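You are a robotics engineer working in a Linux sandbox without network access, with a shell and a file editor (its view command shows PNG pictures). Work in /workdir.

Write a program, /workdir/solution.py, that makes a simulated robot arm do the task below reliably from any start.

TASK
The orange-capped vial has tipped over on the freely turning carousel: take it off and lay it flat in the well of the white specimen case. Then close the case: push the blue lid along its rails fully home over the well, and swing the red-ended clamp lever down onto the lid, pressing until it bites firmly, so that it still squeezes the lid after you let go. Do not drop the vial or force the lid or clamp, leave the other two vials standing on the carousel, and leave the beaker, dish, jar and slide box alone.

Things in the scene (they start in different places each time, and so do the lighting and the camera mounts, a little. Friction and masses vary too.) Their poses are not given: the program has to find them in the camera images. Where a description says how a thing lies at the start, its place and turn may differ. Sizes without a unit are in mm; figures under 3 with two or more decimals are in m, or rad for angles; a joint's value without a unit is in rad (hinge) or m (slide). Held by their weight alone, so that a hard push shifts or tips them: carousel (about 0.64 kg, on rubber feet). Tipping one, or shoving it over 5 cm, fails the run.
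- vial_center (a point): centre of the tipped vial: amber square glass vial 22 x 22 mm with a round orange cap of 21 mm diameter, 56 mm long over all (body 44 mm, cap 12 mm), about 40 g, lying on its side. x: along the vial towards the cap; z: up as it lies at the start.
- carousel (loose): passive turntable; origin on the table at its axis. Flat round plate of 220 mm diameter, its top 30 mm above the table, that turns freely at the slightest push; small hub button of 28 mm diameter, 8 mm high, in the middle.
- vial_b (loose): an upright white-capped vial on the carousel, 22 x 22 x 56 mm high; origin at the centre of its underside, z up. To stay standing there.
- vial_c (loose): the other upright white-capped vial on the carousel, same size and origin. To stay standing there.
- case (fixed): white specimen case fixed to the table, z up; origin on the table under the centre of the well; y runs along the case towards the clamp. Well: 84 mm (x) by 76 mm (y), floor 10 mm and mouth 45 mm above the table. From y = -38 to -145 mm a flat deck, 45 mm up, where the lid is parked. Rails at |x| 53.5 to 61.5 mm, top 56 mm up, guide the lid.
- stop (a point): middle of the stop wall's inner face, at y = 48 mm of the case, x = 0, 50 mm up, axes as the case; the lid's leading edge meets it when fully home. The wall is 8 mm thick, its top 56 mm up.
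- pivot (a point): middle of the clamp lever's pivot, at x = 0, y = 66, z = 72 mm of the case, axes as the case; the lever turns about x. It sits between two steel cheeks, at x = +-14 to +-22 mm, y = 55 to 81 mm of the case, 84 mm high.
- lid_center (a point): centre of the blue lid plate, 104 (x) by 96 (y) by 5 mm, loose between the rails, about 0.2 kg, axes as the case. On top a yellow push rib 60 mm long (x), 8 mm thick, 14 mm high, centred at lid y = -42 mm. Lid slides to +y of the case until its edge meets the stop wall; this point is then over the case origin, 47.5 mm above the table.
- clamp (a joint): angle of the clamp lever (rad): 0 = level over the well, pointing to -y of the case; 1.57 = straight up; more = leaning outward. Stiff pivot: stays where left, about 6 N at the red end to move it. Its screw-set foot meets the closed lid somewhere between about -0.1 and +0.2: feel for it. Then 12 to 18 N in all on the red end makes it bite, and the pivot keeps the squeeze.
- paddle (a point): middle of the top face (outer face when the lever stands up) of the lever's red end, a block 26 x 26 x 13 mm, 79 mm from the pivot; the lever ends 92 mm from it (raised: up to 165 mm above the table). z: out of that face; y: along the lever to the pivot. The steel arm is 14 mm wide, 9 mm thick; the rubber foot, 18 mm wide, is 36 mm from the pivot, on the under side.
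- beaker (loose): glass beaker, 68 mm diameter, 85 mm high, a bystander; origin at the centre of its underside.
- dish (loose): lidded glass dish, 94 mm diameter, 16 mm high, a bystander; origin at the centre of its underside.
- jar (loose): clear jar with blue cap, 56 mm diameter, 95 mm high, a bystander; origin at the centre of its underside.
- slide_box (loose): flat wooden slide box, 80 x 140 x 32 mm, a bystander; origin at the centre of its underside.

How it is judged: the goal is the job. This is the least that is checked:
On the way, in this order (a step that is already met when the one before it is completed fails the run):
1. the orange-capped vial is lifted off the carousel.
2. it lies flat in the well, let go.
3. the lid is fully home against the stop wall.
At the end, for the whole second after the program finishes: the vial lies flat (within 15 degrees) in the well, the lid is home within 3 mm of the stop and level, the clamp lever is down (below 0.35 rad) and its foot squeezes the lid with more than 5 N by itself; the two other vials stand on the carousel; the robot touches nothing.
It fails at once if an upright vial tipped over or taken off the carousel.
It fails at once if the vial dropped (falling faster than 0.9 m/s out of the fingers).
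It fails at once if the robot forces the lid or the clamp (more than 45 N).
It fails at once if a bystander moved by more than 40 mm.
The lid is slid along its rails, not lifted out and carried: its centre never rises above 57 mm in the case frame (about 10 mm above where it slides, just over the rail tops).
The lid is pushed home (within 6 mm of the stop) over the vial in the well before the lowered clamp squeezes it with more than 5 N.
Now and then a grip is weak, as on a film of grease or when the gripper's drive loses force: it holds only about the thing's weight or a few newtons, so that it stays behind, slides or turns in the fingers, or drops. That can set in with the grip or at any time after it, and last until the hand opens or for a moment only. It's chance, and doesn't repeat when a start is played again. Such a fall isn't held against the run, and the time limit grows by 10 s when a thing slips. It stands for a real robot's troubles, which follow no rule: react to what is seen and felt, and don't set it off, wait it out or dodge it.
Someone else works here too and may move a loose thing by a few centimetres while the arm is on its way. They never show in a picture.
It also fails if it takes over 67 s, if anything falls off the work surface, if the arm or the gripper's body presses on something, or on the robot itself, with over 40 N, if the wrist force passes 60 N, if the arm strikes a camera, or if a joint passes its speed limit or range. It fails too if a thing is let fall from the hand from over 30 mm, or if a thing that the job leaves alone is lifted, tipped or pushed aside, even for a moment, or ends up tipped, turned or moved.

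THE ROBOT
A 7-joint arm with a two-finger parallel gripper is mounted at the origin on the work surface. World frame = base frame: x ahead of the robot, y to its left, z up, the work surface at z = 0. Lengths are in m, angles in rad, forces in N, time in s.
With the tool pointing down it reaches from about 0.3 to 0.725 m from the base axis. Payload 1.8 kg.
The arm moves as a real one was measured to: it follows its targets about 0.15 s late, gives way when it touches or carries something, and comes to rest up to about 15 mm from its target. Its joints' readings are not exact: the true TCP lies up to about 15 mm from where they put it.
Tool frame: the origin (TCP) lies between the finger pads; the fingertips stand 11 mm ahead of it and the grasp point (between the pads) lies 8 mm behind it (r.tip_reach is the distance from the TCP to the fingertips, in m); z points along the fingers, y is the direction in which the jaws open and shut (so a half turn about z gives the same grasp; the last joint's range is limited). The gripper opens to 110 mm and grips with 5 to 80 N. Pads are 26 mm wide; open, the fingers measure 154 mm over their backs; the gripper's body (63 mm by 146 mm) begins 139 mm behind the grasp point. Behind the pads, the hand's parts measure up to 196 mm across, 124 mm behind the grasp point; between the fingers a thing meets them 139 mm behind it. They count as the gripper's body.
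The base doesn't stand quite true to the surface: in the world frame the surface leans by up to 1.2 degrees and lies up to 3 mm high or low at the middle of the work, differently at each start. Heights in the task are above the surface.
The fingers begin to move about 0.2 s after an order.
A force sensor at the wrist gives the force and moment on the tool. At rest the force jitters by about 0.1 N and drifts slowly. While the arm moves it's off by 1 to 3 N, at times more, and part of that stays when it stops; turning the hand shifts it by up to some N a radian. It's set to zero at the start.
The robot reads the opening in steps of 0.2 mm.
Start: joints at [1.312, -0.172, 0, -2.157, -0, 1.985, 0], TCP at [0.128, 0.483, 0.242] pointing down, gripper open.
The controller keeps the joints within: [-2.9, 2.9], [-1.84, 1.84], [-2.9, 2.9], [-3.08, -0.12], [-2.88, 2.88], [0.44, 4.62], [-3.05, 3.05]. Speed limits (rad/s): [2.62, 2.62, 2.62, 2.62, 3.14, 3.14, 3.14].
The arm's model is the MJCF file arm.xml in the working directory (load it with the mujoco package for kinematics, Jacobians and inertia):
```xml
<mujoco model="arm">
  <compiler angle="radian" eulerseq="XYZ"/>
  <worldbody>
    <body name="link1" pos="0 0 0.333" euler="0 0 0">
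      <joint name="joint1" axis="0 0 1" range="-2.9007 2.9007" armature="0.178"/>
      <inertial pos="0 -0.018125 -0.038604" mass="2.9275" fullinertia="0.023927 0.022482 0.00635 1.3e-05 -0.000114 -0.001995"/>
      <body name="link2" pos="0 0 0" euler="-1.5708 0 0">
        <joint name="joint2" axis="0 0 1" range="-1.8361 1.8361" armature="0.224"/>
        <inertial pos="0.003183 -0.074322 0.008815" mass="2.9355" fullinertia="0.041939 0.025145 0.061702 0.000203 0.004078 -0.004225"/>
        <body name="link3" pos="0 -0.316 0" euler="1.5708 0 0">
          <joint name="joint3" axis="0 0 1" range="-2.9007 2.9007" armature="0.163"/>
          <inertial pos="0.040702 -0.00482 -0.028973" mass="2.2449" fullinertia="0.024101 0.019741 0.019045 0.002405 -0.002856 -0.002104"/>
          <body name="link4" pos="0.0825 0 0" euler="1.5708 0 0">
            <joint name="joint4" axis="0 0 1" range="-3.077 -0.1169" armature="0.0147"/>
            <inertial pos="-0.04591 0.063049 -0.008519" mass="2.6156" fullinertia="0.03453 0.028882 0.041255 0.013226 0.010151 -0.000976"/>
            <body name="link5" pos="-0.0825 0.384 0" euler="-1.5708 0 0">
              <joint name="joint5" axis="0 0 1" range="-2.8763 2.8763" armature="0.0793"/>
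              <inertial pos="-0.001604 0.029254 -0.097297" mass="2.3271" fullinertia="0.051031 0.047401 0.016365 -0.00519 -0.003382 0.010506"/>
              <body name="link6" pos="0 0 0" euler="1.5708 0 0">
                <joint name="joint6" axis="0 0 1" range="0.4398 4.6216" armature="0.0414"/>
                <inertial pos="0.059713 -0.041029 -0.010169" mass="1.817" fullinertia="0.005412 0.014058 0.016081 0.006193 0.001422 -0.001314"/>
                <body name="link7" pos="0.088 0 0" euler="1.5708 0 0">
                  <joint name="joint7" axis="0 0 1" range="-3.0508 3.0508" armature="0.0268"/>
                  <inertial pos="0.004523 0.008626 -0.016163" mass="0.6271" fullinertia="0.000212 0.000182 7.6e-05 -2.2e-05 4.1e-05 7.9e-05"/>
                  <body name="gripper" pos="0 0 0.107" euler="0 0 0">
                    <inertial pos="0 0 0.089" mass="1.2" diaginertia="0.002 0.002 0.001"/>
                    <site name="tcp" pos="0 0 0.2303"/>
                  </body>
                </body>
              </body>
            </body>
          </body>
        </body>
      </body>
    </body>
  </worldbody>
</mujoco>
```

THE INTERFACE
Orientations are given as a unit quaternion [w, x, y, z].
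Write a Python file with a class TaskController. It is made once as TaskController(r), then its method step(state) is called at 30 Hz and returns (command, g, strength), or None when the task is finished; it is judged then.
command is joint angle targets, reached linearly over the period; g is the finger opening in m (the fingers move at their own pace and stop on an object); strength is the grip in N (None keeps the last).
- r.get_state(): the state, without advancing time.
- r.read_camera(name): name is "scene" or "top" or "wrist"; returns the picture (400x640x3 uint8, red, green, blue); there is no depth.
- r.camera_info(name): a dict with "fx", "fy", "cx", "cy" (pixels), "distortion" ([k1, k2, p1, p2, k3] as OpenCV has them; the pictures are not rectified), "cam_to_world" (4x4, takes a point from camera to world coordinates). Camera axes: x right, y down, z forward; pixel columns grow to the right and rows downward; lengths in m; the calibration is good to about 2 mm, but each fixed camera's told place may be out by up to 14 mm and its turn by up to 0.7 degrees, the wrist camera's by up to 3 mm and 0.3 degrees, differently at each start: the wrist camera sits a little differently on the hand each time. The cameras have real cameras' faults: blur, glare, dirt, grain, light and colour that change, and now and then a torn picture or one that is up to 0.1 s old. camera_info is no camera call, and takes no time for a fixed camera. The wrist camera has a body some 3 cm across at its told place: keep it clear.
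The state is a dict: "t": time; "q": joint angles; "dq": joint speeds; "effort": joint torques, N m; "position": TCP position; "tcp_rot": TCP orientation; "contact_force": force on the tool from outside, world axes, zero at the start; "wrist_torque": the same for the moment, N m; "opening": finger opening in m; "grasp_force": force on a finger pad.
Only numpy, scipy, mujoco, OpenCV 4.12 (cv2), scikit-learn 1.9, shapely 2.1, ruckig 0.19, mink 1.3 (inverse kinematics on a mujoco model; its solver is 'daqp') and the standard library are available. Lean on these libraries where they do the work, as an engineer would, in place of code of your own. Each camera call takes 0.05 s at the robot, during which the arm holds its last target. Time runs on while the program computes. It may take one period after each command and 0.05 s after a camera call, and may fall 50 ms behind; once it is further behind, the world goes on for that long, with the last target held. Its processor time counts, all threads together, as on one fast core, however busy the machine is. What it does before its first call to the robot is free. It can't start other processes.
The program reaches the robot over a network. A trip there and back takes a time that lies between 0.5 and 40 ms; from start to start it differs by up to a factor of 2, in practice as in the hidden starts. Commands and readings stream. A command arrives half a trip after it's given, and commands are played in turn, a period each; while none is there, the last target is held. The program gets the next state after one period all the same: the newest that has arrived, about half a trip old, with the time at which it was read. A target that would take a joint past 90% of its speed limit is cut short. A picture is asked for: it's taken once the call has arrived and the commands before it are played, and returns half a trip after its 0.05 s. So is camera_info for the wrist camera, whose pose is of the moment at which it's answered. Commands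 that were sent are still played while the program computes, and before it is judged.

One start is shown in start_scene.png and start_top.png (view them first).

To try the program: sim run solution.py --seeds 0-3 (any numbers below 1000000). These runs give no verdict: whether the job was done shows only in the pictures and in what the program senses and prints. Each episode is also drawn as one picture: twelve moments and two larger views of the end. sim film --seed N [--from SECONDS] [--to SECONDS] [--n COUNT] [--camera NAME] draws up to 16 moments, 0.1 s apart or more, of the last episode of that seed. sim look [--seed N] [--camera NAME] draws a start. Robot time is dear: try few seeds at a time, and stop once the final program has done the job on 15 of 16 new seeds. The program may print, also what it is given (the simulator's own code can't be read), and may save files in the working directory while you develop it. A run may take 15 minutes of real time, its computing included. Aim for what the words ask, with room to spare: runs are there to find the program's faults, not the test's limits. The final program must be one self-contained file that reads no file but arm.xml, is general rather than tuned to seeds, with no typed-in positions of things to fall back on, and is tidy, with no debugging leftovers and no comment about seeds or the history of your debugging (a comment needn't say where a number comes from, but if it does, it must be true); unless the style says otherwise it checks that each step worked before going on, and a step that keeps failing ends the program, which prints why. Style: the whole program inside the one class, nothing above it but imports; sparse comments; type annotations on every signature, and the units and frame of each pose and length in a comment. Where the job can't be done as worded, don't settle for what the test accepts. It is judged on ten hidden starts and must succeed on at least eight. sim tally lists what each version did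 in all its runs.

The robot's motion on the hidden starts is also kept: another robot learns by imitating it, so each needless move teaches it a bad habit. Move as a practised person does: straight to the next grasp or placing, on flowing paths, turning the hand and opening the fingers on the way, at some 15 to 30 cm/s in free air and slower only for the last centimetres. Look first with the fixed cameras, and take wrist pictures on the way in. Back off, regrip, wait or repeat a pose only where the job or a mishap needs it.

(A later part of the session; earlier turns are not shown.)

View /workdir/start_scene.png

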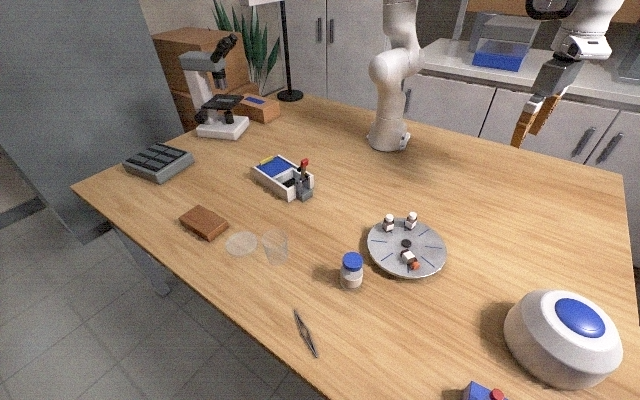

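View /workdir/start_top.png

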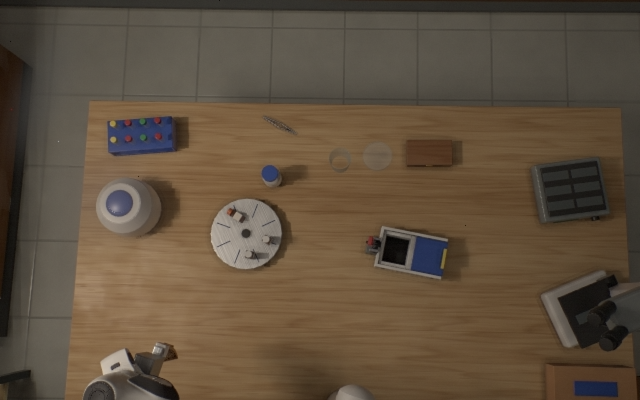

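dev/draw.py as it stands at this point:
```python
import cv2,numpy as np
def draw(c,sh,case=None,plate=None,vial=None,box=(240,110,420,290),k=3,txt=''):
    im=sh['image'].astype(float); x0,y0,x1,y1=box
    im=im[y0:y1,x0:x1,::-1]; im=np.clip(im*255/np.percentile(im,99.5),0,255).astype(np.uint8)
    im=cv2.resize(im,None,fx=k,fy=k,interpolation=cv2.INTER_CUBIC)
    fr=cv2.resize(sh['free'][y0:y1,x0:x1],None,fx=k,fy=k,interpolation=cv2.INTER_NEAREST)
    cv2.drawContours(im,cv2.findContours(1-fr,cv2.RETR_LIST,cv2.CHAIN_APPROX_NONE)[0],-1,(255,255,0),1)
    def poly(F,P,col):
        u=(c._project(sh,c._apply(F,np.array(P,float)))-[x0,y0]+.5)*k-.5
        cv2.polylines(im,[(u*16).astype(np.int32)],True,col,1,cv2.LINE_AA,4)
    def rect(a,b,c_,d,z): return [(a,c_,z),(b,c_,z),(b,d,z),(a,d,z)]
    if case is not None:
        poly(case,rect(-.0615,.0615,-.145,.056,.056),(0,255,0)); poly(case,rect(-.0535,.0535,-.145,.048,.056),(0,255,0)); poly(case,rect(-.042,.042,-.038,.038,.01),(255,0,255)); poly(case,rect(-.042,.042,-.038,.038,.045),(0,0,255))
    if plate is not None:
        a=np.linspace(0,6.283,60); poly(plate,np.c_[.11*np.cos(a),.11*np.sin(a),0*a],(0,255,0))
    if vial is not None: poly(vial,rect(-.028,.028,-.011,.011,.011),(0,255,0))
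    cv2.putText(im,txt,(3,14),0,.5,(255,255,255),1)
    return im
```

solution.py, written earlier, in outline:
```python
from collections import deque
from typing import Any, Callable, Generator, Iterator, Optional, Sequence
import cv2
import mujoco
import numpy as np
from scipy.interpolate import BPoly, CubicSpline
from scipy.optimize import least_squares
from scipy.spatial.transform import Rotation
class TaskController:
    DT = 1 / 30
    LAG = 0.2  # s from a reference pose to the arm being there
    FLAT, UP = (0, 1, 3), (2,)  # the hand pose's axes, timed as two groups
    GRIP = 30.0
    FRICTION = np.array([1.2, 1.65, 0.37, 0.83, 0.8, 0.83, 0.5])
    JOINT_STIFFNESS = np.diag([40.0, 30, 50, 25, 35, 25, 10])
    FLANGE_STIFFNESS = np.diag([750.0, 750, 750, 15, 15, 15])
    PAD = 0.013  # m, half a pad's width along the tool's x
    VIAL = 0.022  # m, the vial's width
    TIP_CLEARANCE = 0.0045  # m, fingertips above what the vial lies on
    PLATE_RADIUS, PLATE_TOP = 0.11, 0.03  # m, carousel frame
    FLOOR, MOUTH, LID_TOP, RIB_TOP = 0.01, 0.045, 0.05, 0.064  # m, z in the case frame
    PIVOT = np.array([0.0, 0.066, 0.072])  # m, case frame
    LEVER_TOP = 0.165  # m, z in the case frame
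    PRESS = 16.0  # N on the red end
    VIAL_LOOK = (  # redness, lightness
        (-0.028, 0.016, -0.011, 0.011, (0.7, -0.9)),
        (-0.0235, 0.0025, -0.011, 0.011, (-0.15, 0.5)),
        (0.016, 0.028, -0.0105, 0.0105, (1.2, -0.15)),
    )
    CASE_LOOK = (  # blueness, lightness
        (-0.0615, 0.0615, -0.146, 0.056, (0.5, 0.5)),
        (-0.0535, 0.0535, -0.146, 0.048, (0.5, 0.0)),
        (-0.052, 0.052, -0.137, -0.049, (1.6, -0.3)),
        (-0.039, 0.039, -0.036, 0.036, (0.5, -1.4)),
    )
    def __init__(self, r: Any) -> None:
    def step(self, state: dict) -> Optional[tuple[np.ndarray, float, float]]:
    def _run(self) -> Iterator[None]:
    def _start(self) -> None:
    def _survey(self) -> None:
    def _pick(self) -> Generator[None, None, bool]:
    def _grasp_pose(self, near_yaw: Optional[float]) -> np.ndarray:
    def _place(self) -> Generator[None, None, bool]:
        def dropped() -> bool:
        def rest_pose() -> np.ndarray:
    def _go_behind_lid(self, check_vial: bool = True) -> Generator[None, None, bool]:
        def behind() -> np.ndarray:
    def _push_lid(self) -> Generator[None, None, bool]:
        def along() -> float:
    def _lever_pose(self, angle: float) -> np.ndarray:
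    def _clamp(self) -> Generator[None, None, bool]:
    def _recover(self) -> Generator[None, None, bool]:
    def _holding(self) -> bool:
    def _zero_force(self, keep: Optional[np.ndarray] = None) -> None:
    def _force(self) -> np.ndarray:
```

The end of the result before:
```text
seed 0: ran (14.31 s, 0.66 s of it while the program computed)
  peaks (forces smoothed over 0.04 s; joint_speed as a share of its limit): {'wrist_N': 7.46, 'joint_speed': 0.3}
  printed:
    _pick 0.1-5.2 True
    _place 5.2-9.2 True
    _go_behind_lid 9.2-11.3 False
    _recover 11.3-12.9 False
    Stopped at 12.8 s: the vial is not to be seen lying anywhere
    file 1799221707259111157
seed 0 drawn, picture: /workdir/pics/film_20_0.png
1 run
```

```bash
cd /workdir; cat > dev/show.py <<'E'
import sys; sys.path.insert(0,'dev'); sys.path.insert(0,'.')
import pickle,numpy as np,cv2
from solution import TaskController; from draw import draw
np.set_printoptions(precision=1,suppress=True,linewidth=200)
class R: tip_reach=.011
c=TaskController(R()); d=pickle.load(open(f'data/s{sys.argv[1]}.pk','rb')); S=d['shots']; ims=[]
lo,hi=(float(sys.argv[2]),float(sys.argv[3])) if len(sys.argv)>3 else (0,99)
for i,sh in enumerate(S):
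    nx=S[i+1] if i+1<len(S) else d
    if not lo<=sh['t']<=hi: continue
    st=sh['states']; v=(st[-1]['position']-st[-2]['position'])/(st[-1]['t']-st[-2]['t'])
    print(f"{sh['t']:.2f}",sh['phase'],st[-1]['position']*1000,'v',v*1000,' | '.join(f"{n[1:]} {v[0]:.2f} {v[1][:3,3]*1000} {np.degrees(c._yaw(v[1])):.1f}" if isinstance(v,tuple) else f"{n} {v} {a} {b}" for n,v,a,b in sh['ev']))
    if sh['name']=='wrist': ims.append(draw(c,sh,nx['case'],nx['plate'],nx['vial'],(240,90,430,280),2,f"{sh['t']:.1f} {sh['phase']}"))
while len(ims)%5: ims.append(ims[0]*0)
cv2.imwrite('pics/m.png',np.vstack([np.hstack(ims[i:i+5]) for i in range(0,len(ims),5)]))
E
cat > dev/log.py <<'E'
import sys,pickle,numpy as np
np.set_printoptions(precision=1,suppress=True,linewidth=200)
d=pickle.load(open(f'data/s{sys.argv[1]}.pk','rb')); lo,hi,k=float(sys.argv[2]),float(sys.argv[3]),int(sys.argv[4])
Ci=np.linalg.inv(d['case']) if len(sys.argv)>5 else np.eye(4)
for st,ref,ph,f,jaw,cor in d['log'][::k]:
    if lo<=st['t']<=hi: print(f"{st['t']:.2f} {ph[1:6]} ref",(Ci@np.r_[ref[:3],1])[:3]*1000,'pos',(Ci@np.r_[st['position'],1])[:3]*1000,'F',Ci[:3,:3]@f,'raw',Ci[:3,:3]@st['contact_force'],'cor',cor[:3]*1000,f"jaw {jaw*1000:.0f} {st['opening']*1000:.1f} {st['grasp_force']:.1f}")
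E
python dev/show.py 0; python dev/log.py 0 2.5 10 3
```

View /workdir/pics/m.png

```text
0.06  [127.8 482.9 241.7] v [ 0.2  0.1 -0. ] match_plate 1.35 [616. 192.  30.] 0.0 | match 0.89 [ 455.1 -175.    13.2] -15.7 | match 0.73 [562. 159.  47.] 61.7 | match 0.77 [561. 161.  41.] 61.5
2.21 _pick [500.7 202.2 152.5] v [ 204.3 -151.4  -65. ] match_plate 1.22 [624. 180.  30.] 0.0 | fit_edges 56.00 [615.4 183.6  43.2] 0.0 | match 0.60 [561.4 153.6  60.2] 60.9 | match 0.75 [564.4 152.6  60.2] 66.4
2.50 _pick [542.1 172.5 137.4] v [118.9 -82.4 -40.5] match_plate 1.27 [615.4 183.6  43.2] 0.0 | fit_edges 62.00 [613.6 183.   39.8] 0.0 | match 0.57 [556.6 180.   58.5] -46.0 | match 0.60 [555.6 179.   52.5] -30.0
2.80 _pick [557.7 162.8 127.7] v [ 12.   -1.8 -24.8] match_plate 1.28 [613.6 183.   39.8] 0.0 | fit_edges 65.00 [612.9 182.4  38.8] 0.0 | match 0.67 [561.9 149.4  56.8] 63.3 | match 0.81 [561.9 150.4  50.8] 64.4
3.11 _pick [557.1 164.4 125.5] v [ -5.1   6.3 -10.7] match_plate 1.26 [612.9 182.4  38.8] 0.0 | fit_edges 64.00 [612.8 182.7  39.1] 0.0 | match 0.68 [561.8 149.7  56.1] 64.0 | match 0.81 [561.8 149.7  50.1] 65.3
3.41 _pick [551.5 166.2 113.7] v [-12.7   4.4  -9.4] match_plate 1.21 [612.8 182.7  39.1] 0.0 | fit_edges 54.00 [613.4 183.7  39.5] 0.0 | match 0.70 [562.4 150.7  56.1] 67.1 | match 0.82 [561.4 150.7  50.1] 67.5
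3.70 _pick [558.4 166.  126.2] v [ 11.7 -22.   14.1] match_plate 1.20 [613.4 183.7  39.5] 0.0 | fit_edges 58.00 [613.5 182.8  38.7] 0.0 | match 0.70 [562.5 149.8  56.1] 66.2 | match 0.83 [561.5 150.8  50.1] 65.5
4.00 _pick [558.4 156.6 123.9] v [-14.6 -28.2 -19.2] match_plate 1.24 [613.5 182.8  38.7] 0.0 | fit_edges 61.00 [612.8 181.9  38.6] 0.0 | match 0.72 [561.8 148.9  55.7] 64.2 | match 0.83 [561.8 149.9  49.7] 65.2
4.29 _pick [555.8 150.4 108.4] v [ 12.  -18.1 -94.2] match_plate 1.28 [612.8 181.9  38.6] 0.0 | fit_edges 66.00 [612.3 182.8  38.3] 0.0 | match 0.66 [561.3 149.8  55.6] 64.9 | match 0.80 [560.3 150.8  49.6] 65.1
7.12 _place [ 457.8 -149.8  214.1] v [ -57.2 -180.4   -3.6] match 0.20 [ 455.1 -181.    13.2] -16.7 | fit_edges 58.00 [ 455.6 -181.8    6.5] -15.3 | fit_edges 58.00 [ 455.5 -182.     6. ] -15.4 | fit_edges 57.00 [ 455.5 -181.9    6.4] -15.4
7.42 _place [ 455.1 -174.3  211.4] v [ 25.  -53.  -20.7] fit_edges 90.00 [ 452.9 -186.2    6. ] -14.9 | fit_edges 90.00 [ 452.9 -186.2    6. ] -14.9 | fit_edges 91.00 [ 455.2 -177.6    5.7] -14.7
7.72 _place [ 455.5 -178.9  176. ] v [ -17.3   14.  -214.1] fit_edges 95.00 [ 452.3 -184.9    4.7] -15.0 | fit_edges 101.00 [ 452.3 -185.1    4.5] -14.9 | fit_edges 100.00 [ 454.7 -175.8    4.2] -14.7
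10.51 _go_behind_lid [ 416.9 -322.6   96.6] v [ -63.7 -216.2   -0.4] fit_edges 192.00 [ 446.8 -183.4    2. ] -14.8 | fit_edges 205.00 [ 446.7 -183.8    1.5] -14.8 | fit_edges 199.00 [ 447.6 -180.2    2. ] -14.7 | match 0.36 [ 446.7 -183.8   28.5] 75.2 | match 0.38 [ 448.7 -184.8   28.5] 74.8
10.72 _go_behind_lid [ 410.4 -341.2   92.5] v [  4.2 -24.3 -14.1] fit_edges 214.00 [ 446.2 -181.4    0.9] -14.8 | fit_edges 204.00 [ 445.3 -184.9    0.7] -14.7 | fit_edges 201.00 [ 446.2 -181.4    1. ] -14.7 | match 0.40 [ 446.2 -184.4   27.9] 76.2 | match 0.42 [ 447.2 -184.4   27.9] 76.2
10.93 _go_behind_lid [ 412.4 -342.9   94.1] v [ 5.9 -4.4  5.7] fit_edges 211.00 [ 446.1 -181.1    0.8] -14.8 | fit_edges 208.00 [ 446.  -181.3    0.6] -14.8 | fit_edges 187.00 [ 448.7 -170.8    1.2] -14.8 | match 0.40 [ 446.1 -184.1   27.8] 75.5 | match 0.42 [ 449.1 -185.1   27.8] 76.3
11.15 _go_behind_lid [ 412.1 -343.4   94.2] v [-2.4 -2.7 -0.1] fit_edges 212.00 [ 446.  -181.3    1. ] -14.8 | fit_edges 222.00 [ 445.9 -181.7    1.1] -14.8 | fit_edges 196.00 [ 448.2 -172.9    1. ] -14.8 | match 0.40 [ 448.9 -184.7   28.1] 76.6 | match 0.43 [ 446.9 -184.7   28.1] 77.0
12.56 _recover [ 406.1 -342.4  149.8] v [-22.9  18.1 -42.5] match 0.47 [ 445.5 -186.5   25.3] 68.6 | match 0.49 [ 446.1 -187.2   28.1] 74.5
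12.73 _recover [ 405.2 -341.7  147.1] v [-1.   0.6 -3.4] match 0.46 [ 577.5 -456.5   25.3] 63.9 | match 0.38 [ 583.5 -462.5   25.3] 67.9
12.90 _recover [ 406.  -342.4  148.2] v [ 5.4 -4.6  6.4] match 0.46 [ 196.5 -369.5   25.3] -167.9 | match 0.48 [ 196.5 -369.5   25.3] -166.7
2.53 pick ref [557.9 160.9 130.2] pos [545.7 170.  136.1] F [-0.7 -0.5 -0.2] raw [-1.3 -0.7  0.2] cor [-3.3  6.3  2.9] jaw 44 44.0 0.0
2.63 pick ref [559.7 159.6 128.1] pos [553.5 164.7 132.5] F [ 0.7 -1.1 -0.2] raw [ 0.9 -0.7 -0.2] cor [-3.   5.8  2.8] jaw 44 44.0 0.0
2.73 pick ref [559.6 160.2 126.1] pos [556.9 162.9 129.4] F [ 1.1  0.  -0.8] raw [ 1.   0.2 -1. ] cor [-2.6  4.7  3.4] jaw 44 44.0 0.0
2.95 pick ref [557.9 162.5 124. ] pos [557.6 163.6 126.4] F [ 0.5  0.1 -0.1] raw [0.5 0.1 0.3] cor [-1.8  3.5  3.1] jaw 44 44.0 0.0
3.05 pick ref [556.  164.7 115. ] pos [557.4 164.  126.2] F [0.6 0.1 0.7] raw [ 0.2 -0.7  1. ] cor [-1.7  3.1  2.8] jaw 44 44.0 0.0
3.21 pick ref [555.1 165.4 111.9] pos [555.8 165.2 122.3] F [-0.3 -0.4  0. ] raw [-0.4 -0.7  0.6] cor [-1.5  3.1  2.1] jaw 44 44.0 0.0
3.31 pick ref [554.5 165.3 123.4] pos [554.  166.  116.2] F [ 1.3 -0.3  0.3] raw [ 2.1 -0.6 -0.6] cor [-0.7  2.8  1.9] jaw 44 44.0 0.0
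3.48 pick ref [554.6 163.7 125.5] pos [553.5 166.9 116.8] F [-0.4  0.3 -0.8] raw [-0.1  0.4 -1. ] cor [-0.4  2.5  2.6] jaw 44 44.0 0.0
3.58 pick ref [555.1 161.9 125.5] pos [556.6 167.7 123.1] F [ 0.1  0.1 -0.1] raw [0.1 0.  0.7] cor [-2.1  1.3  3.6] jaw 44 44.0 0.0
3.73 pick ref [556.4 158.3 125.5] pos [558.7 164.9 126.3] F [-0.1  0.3  0.4] raw [-0.   0.4 -0. ] cor [-3.6  0.9  2.6] jaw 44 44.0 0.0
3.83 pick ref [557.4 155.9 124.4] pos [559.4 161.5 126. ] F [ 0.5 -0.1  0.4] raw [ 0.5 -0.2  0.5] cor [-4.5  0.9  2.6] jaw 44 44.0 0.0
3.93 pick ref [559.  152.4 115.7] pos [559.3 158.5 125.2] F [-0.5  0.7 -0.1] raw [-0.5  0.6 -0.5] cor [-4.2  1.4  3.3] jaw 44 44.0 0.0
4.10 pick ref [559.7 150.8 106.1] pos [555.6 153.9 120.7] F [-0.  -0.5  0.6] raw [ 0.  -0.3  0.1] cor [-2.3  1.4  3.1] jaw 44 44.0 0.0
4.20 pick ref [560.5 149.2  91.2] pos [554.9 152.  116.2] F [ 0.1 -0.9  1.2] raw [ 0.5 -0.7  1.6] cor [-0.8  1.7  2.7] jaw 44 44.0 0.0
4.36 pick ref [560.8 148.3  75. ] pos [556.9 149.2  99.9] F [-0.2  0.8 -1. ] raw [-0.2 -0.3 -1. ] cor [-0.3  2.   2.5] jaw 44 44.0 0.0
4.46 pick ref [560.1 148.6  65. ] pos [558.  148.2  85.9] F [ 0.3  0.9 -1.6] raw [ 1.3  0.5 -1. ] cor [0.2 2.  2.4] jaw 44 44.0 0.0
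4.56 pick ref [559.5 149.   58.1] pos [558.7 148.4  71.7] F [ 1.   2.2 -2.2] raw [ 0.9  1.4 -1.4] cor [0.6 1.8 4.3] jaw 44 44.0 0.0
4.66 pick ref [559.5 149.   54.8] pos [559.1 148.5  60.6] F [ 0.9  0.3 -2.3] raw [ 0.5 -0.7 -1.4] cor [0.5 1.9 5.8] jaw 44 44.0 0.0
4.76 pick ref [559.5 149.   54.1] pos [560.  148.7  55.4] F [ 0.4  0.8 -1.9] raw [ 0.1 -0.3 -0.8] cor [-0.1  2.   6. ] jaw 44 44.0 0.0
4.86 pick ref [559.5 149.   54.1] pos [560.5 148.9  54.9] F [ 0.2  0.8 -1.4] raw [ 0.2 -0.1 -0. ] cor [-0.5  1.9  5.1] jaw 0 44.0 0.0
4.96 pick ref [559.5 149.   54.1] pos [560.5 149.3  55. ] F [ 0.3  0.9 -1.1] raw [ 0.1  0.1 -0.2] cor [-0.8  1.8  4.5] jaw 0 44.0 0.0
5.06 pick ref [559.5 149.   54.1] pos [560.4 149.4  55. ] F [ 0.2  0.9 -1.3] raw [ 0.1  0.  -0.2] cor [-1.   1.6  4.3] jaw 0 40.9 0.0
5.16 place ref [559.5 149.   54.1] pos [560.4 149.4  55. ] F [ 0.1  0.2 -1.6] raw [-0.4 -0.5 -0.4] cor [-1.2  1.5  4.1] jaw 0 19.9 30.0
5.26 place ref [559.5 149.   55. ] pos [560.4 149.4  55. ] F [ 0.3  0.7 -1. ] raw [ 0.1 -0.2  0.2] cor [-1.5  1.4  3.9] jaw 0 19.9 30.0
5.36 place ref [559.5 149.   60.5] pos [560.4 149.4  55.1] F [ 0.3  0.9 -1.1] raw [ 0.1  0.1 -0.1] cor [-1.7  1.3  3.6] jaw 0 19.9 30.0
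5.46 place ref [559.5 149.   72.6] pos [560.5 149.5  56.1] F [ 0.1  0.8 -2. ] raw [-0.2 -0.2 -0.8] cor [-2.   1.1  3.3] jaw 0 19.9 30.0
5.56 place ref [559.5 149.   91.2] pos [560.5 149.5  60.6] F [ 0.3  0.8 -2. ] raw [ 0.3  0.1 -0.9] cor [-2.2  1.   3.5] jaw 0 19.9 30.0
5.66 place ref [559.4 148.8 114.8] pos [561.1 149.7  72.2] F [ 0.1  1.2 -2.8] raw [ 0.4  0.5 -1.6] cor [-2.8  0.8  3.8] jaw 0 19.9 30.0
5.76 place ref [558.7 146.4 140.7] pos [562.4 150.1  92.4] F [ 1.2 -0.4 -2. ] raw [ 0.7 -1.4 -1. ] cor [-3.9  0.4  3.1] jaw 0 19.9 30.0
5.86 place ref [556.4 139.4 165.8] pos [562.7 150.  119.1] F [ 1.   0.1 -1.6] raw [ 0.5 -0.5 -0.7] cor [-4.9  0.   1. ] jaw 0 19.9 30.0
5.96 place ref [552.2 126.4 187.2] pos [560.7 146.9 147.5] F [2.  1.9 0.8] raw [1.9 1.4 1.2] cor [-5.   0.1 -1.5] jaw 0 19.9 30.0
6.06 place ref [546.  107.1 202.7] pos [556.5 138.6 172.4] F [1.1 2.5 0.5] raw [1.4 1.6 1. ] cor [-4.4  0.7 -3.1] jaw 0 19.9 30.0
6.16 place ref [537.8  81.8 211.3] pos [550.7 124.  190.9] F [-0.4  2.4  0.3] raw [-0.9  1.2  1.6] cor [-3.5  1.8 -3.2] jaw 0 19.9 30.0
6.26 place ref [528.1  51.5 214.1] pos [544.3 103.3 203.2] F [-1.1  0.5  0.4] raw [-1.6 -0.1  1.5] cor [-3.   3.3 -2.3] jaw 0 19.9 30.0
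6.36 place ref [517.2  17.8 214.2] pos [538.   77.2 209.7] F [-0.2  1.1  0.6] raw [1.  0.7 0.8] cor [-3.6  4.6 -1.2] jaw 0 19.9 30.0
6.46 place ref [505.8 -17.7 214.2] pos [529.8  46.6 211.5] F [ 0.2  1.3 -2.1] raw [ 0.7  0.3 -0.8] cor [-4.5  6.  -0.3] jaw 0 19.9 30.0
6.56 place ref [494.5 -52.9 214.2] pos [517.7  12.4 211. ] F [-1.6 -1.1 -1.7] raw [-2.5 -2.4 -0.8] cor [-4.3  7.5  0.7] jaw 0 19.9 30.0
6.66 place ref [483.8 -86.1 214.2] pos [504.  -23.  211.1] F [ 1.4  0.6 -1.6] raw [ 2.9 -0.4 -0.8] cor [-3.1  8.8  1.5] jaw 0 19.9 30.0
6.76 place ref [ 474.3 -115.5  214.2] pos [490.7 -57.1 212.6] F [ 0.4 -0.2 -0.6] raw [-0.3 -1.3  0.2] cor [-1.6  9.5  1.5] jaw 0 19.9 30.0
6.86 place ref [ 466.6 -139.6  214.2] pos [478.9 -88.2 214.3] F [ 1.1 -0.6 -0.2] raw [ 0.8 -1.4  1.7] cor [0.  9.4 0.9] jaw 0 19.9 30.0
6.96 place ref [ 460.7 -157.7  214.2] pos [ 468.9 -115.3  214.9] F [-1.5  0.1  0.2] raw [-1.2 -1.2  0.8] cor [1.5 8.6 0.5] jaw 0 19.9 30.0
7.06 place ref [ 455.5 -173.9  214.2] pos [ 461.6 -137.8  214.3] F [-0.8  0.3 -0.4] raw [-1.1 -1.2  0.2] cor [2.5 7.3 0.8] jaw 0 19.9 30.0
7.22 place ref [ 454.7 -178.3  213.3] pos [ 454.  -162.8  213.5] F [-0.3 -0.3 -0.8] raw [-0.1 -0.8 -0.4] cor [3.  5.  1.1] jaw 0 19.9 30.0
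7.33 place ref [ 454.9 -183.3  205.5] pos [ 452.9 -169.3  212.9] F [-0.4  0.7 -1.6] raw [ 0.   0.3 -0.2] cor [3.5 4.3 1.6] jaw 0 19.9 30.0
7.48 place ref [ 455.  -183.6  185.6] pos [ 456.3 -177.6  208.5] F [-0.1  1.6 -0.9] raw [-0.1  0.3 -0.2] cor [1.6 3.9 2.6] jaw 0 19.9 30.0
7.58 place ref [ 454.8 -181.3  163.6] pos [ 457.  -180.2  200.4] F [ 1.1  0.1 -0.2] raw [ 1.  -0.9  0.7] cor [1.  2.9 1.5] jaw 0 19.9 30.0
7.75 place ref [ 454.6 -179.8  119.9] pos [ 454.9 -178.3  167.4] F [-1.   0.8  0.2] raw [-1.3  0.4  1.2] cor [1.5 1.8 3.9] jaw 0 19.9 30.0
7.85 place ref [ 453.5 -182.7   94.2] pos [ 452.7 -176.6  142.2] F [ 0.2  1.6 -1.1] raw [0.8 0.8 1. ] cor [2.7 1.1 2.6] jaw 0 19.9 30.0
7.95 place ref [ 451.9 -186.7   72.3] pos [ 452.4 -176.9  116.2] F [-0.7  2.5  0.4] raw [-0.5  1.2  0.8] cor [3.3 0.6 4.8] jaw 0 19.9 30.0
8.05 place ref [ 451.7 -187.2   56. ] pos [ 451.2 -180.2   89.6] F [-0.9  0.8 -3. ] raw [-0.7  1.3 -2.4] cor [3.9 0.1 6.2] jaw 0 19.9 30.0
8.15 place ref [ 451.7 -187.2   46. ] pos [ 450.3 -185.1   67.6] F [-1.9 -0.6 -2.4] raw [-2.1 -1.8 -1.9] cor [ 4.1 -0.   7.5] jaw 0 19.9 30.0
8.25 place ref [ 451.7 -187.2   40.8] pos [ 451.8 -186.8   52.6] F [-0.6 -0.  -2.5] raw [ 0.3 -0.6 -1.7] cor [3.6 0.2 7.9] jaw 0 19.9 30.0
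8.35 place ref [ 451.7 -187.2   36.5] pos [ 453.6 -187.3   44.5] F [-0.5 -0.4 -1.9] raw [-0.6 -0.9 -0.7] cor [2.5 0.4 7.9] jaw 0 19.9 30.0
8.45 place ref [ 451.7 -187.2   33. ] pos [ 454.4 -187.6   41.3] F [-0.5  0.2 -1.4] raw [-0.4 -0.1 -0.4] cor [1.6 0.6 7.9] jaw 0 19.9 30.0
8.55 place ref [ 451.7 -187.2   29.5] pos [ 454.2 -187.6   39.7] F [-0.1  0.4 -1.3] raw [ 0.3 -0.1 -0.3] cor [1.  0.7 7.9] jaw 0 19.9 30.0
8.65 place ref [ 451.7 -187.2   26. ] pos [ 453.1 -187.1   37.5] F [-0.2 -0.5 -1.5] raw [-0.1 -0.9 -0.6] cor [1.  0.5 7.9] jaw 0 19.9 30.0
8.75 place ref [ 451.7 -187.2   22.5] pos [ 452.1 -186.7   34.4] F [ 0.   0.4 -0.7] raw [0.5 0.3 0. ] cor [1.2 0.2 7.9] jaw 0 19.9 30.0
8.85 place ref [ 451.7 -187.2   19. ] pos [ 451.8 -186.6   30.8] F [-0.6  0.7 -1.8] raw [-0.7  0.5 -0.8] cor [1.3 0.  7.9] jaw 0 19.9 30.0
8.95 place ref [ 451.7 -187.2   29.9] pos [ 453.  -187.1   30. ] F [-1.2  0.3  3.5] raw [-1.6  0.1  6.6] cor [0.6 0.2 2. ] jaw 36 19.9 30.0
9.05 place ref [ 451.7 -187.2   29.9] pos [ 453.4 -187.3   30.2] F [-0.6  0.2 -0.4] raw [-0.5 -0.2  0.6] cor [-0.   0.2 -2. ] jaw 36 19.9 30.0
9.15 go_be ref [ 451.7 -187.2   29.9] pos [ 453.3 -187.2   30.1] F [-0.1  0.1 -0.5] raw [ 0.4 -0.2  0.3] cor [-0.4  0.2  2.3] jaw 36 29.3 0.0
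9.25 go_be ref [ 451.7 -187.2   31.4] pos [ 452.5 -186.9   29.6] F [-0.6  0.2 -1.1] raw [-0.2  0.  -0.1] cor [-0.3  0.   2.6] jaw 36 35.1 0.0
9.35 go_be ref [ 451.7 -187.2   39.4] pos [ 452.5 -186.9   29.6] F [-0.2  0.2 -1.1] raw [ 0.1 -0.  -0.1] cor [-0.5 -0.1  2.7] jaw 36 35.9 0.0
9.45 go_be ref [ 451.7 -187.2   54. ] pos [ 452.4 -186.9   31.3] F [-0.4  0.3 -1.3] raw [-0.2  0.2 -0.4] cor [-0.7 -0.2  2.6] jaw 36 35.9 0.0
9.55 go_be ref [ 451.7 -187.2   71.4] pos [ 453.2 -187.2   38.1] F [-0.4  0.5 -2.8] raw [ 0.3  0.1 -2. ] cor [-1.3 -0.1  3.3] jaw 36 36.1 0.0
9.65 go_be ref [ 451.6 -187.6   86. ] pos [ 455.1 -187.8   52.5] F [ 1.4 -0.3 -1.6] raw [ 1.5 -1.1 -0.8] cor [-2.7  0.2  3.8] jaw 36 36.1 0.0
9.75 go_be ref [ 450.4 -192.1   94. ] pos [ 456.2 -188.2   72.3] F [-0.2 -0.1 -1.4] raw [ 0.7 -0.4  0.2] cor [-4.2  0.6  2.8] jaw 36 36.1 0.0
9.85 go_be ref [ 447.2 -204.2   95.5] pos [ 454.  -189.4   91. ] F [0.5 0.8 0.3] raw [0.3 0.6 2.2] cor [-4.2  1.3  0.3] jaw 36 36.1 0.0
9.95 go_be ref [ 441.9 -224.1   95.5] pos [ 449.2 -194.1  101.2] F [-0.7  2.3  1. ] raw [-0.7  2.   2.3] cor [-2.8  1.9 -2.3] jaw 36 36.1 0.0
```

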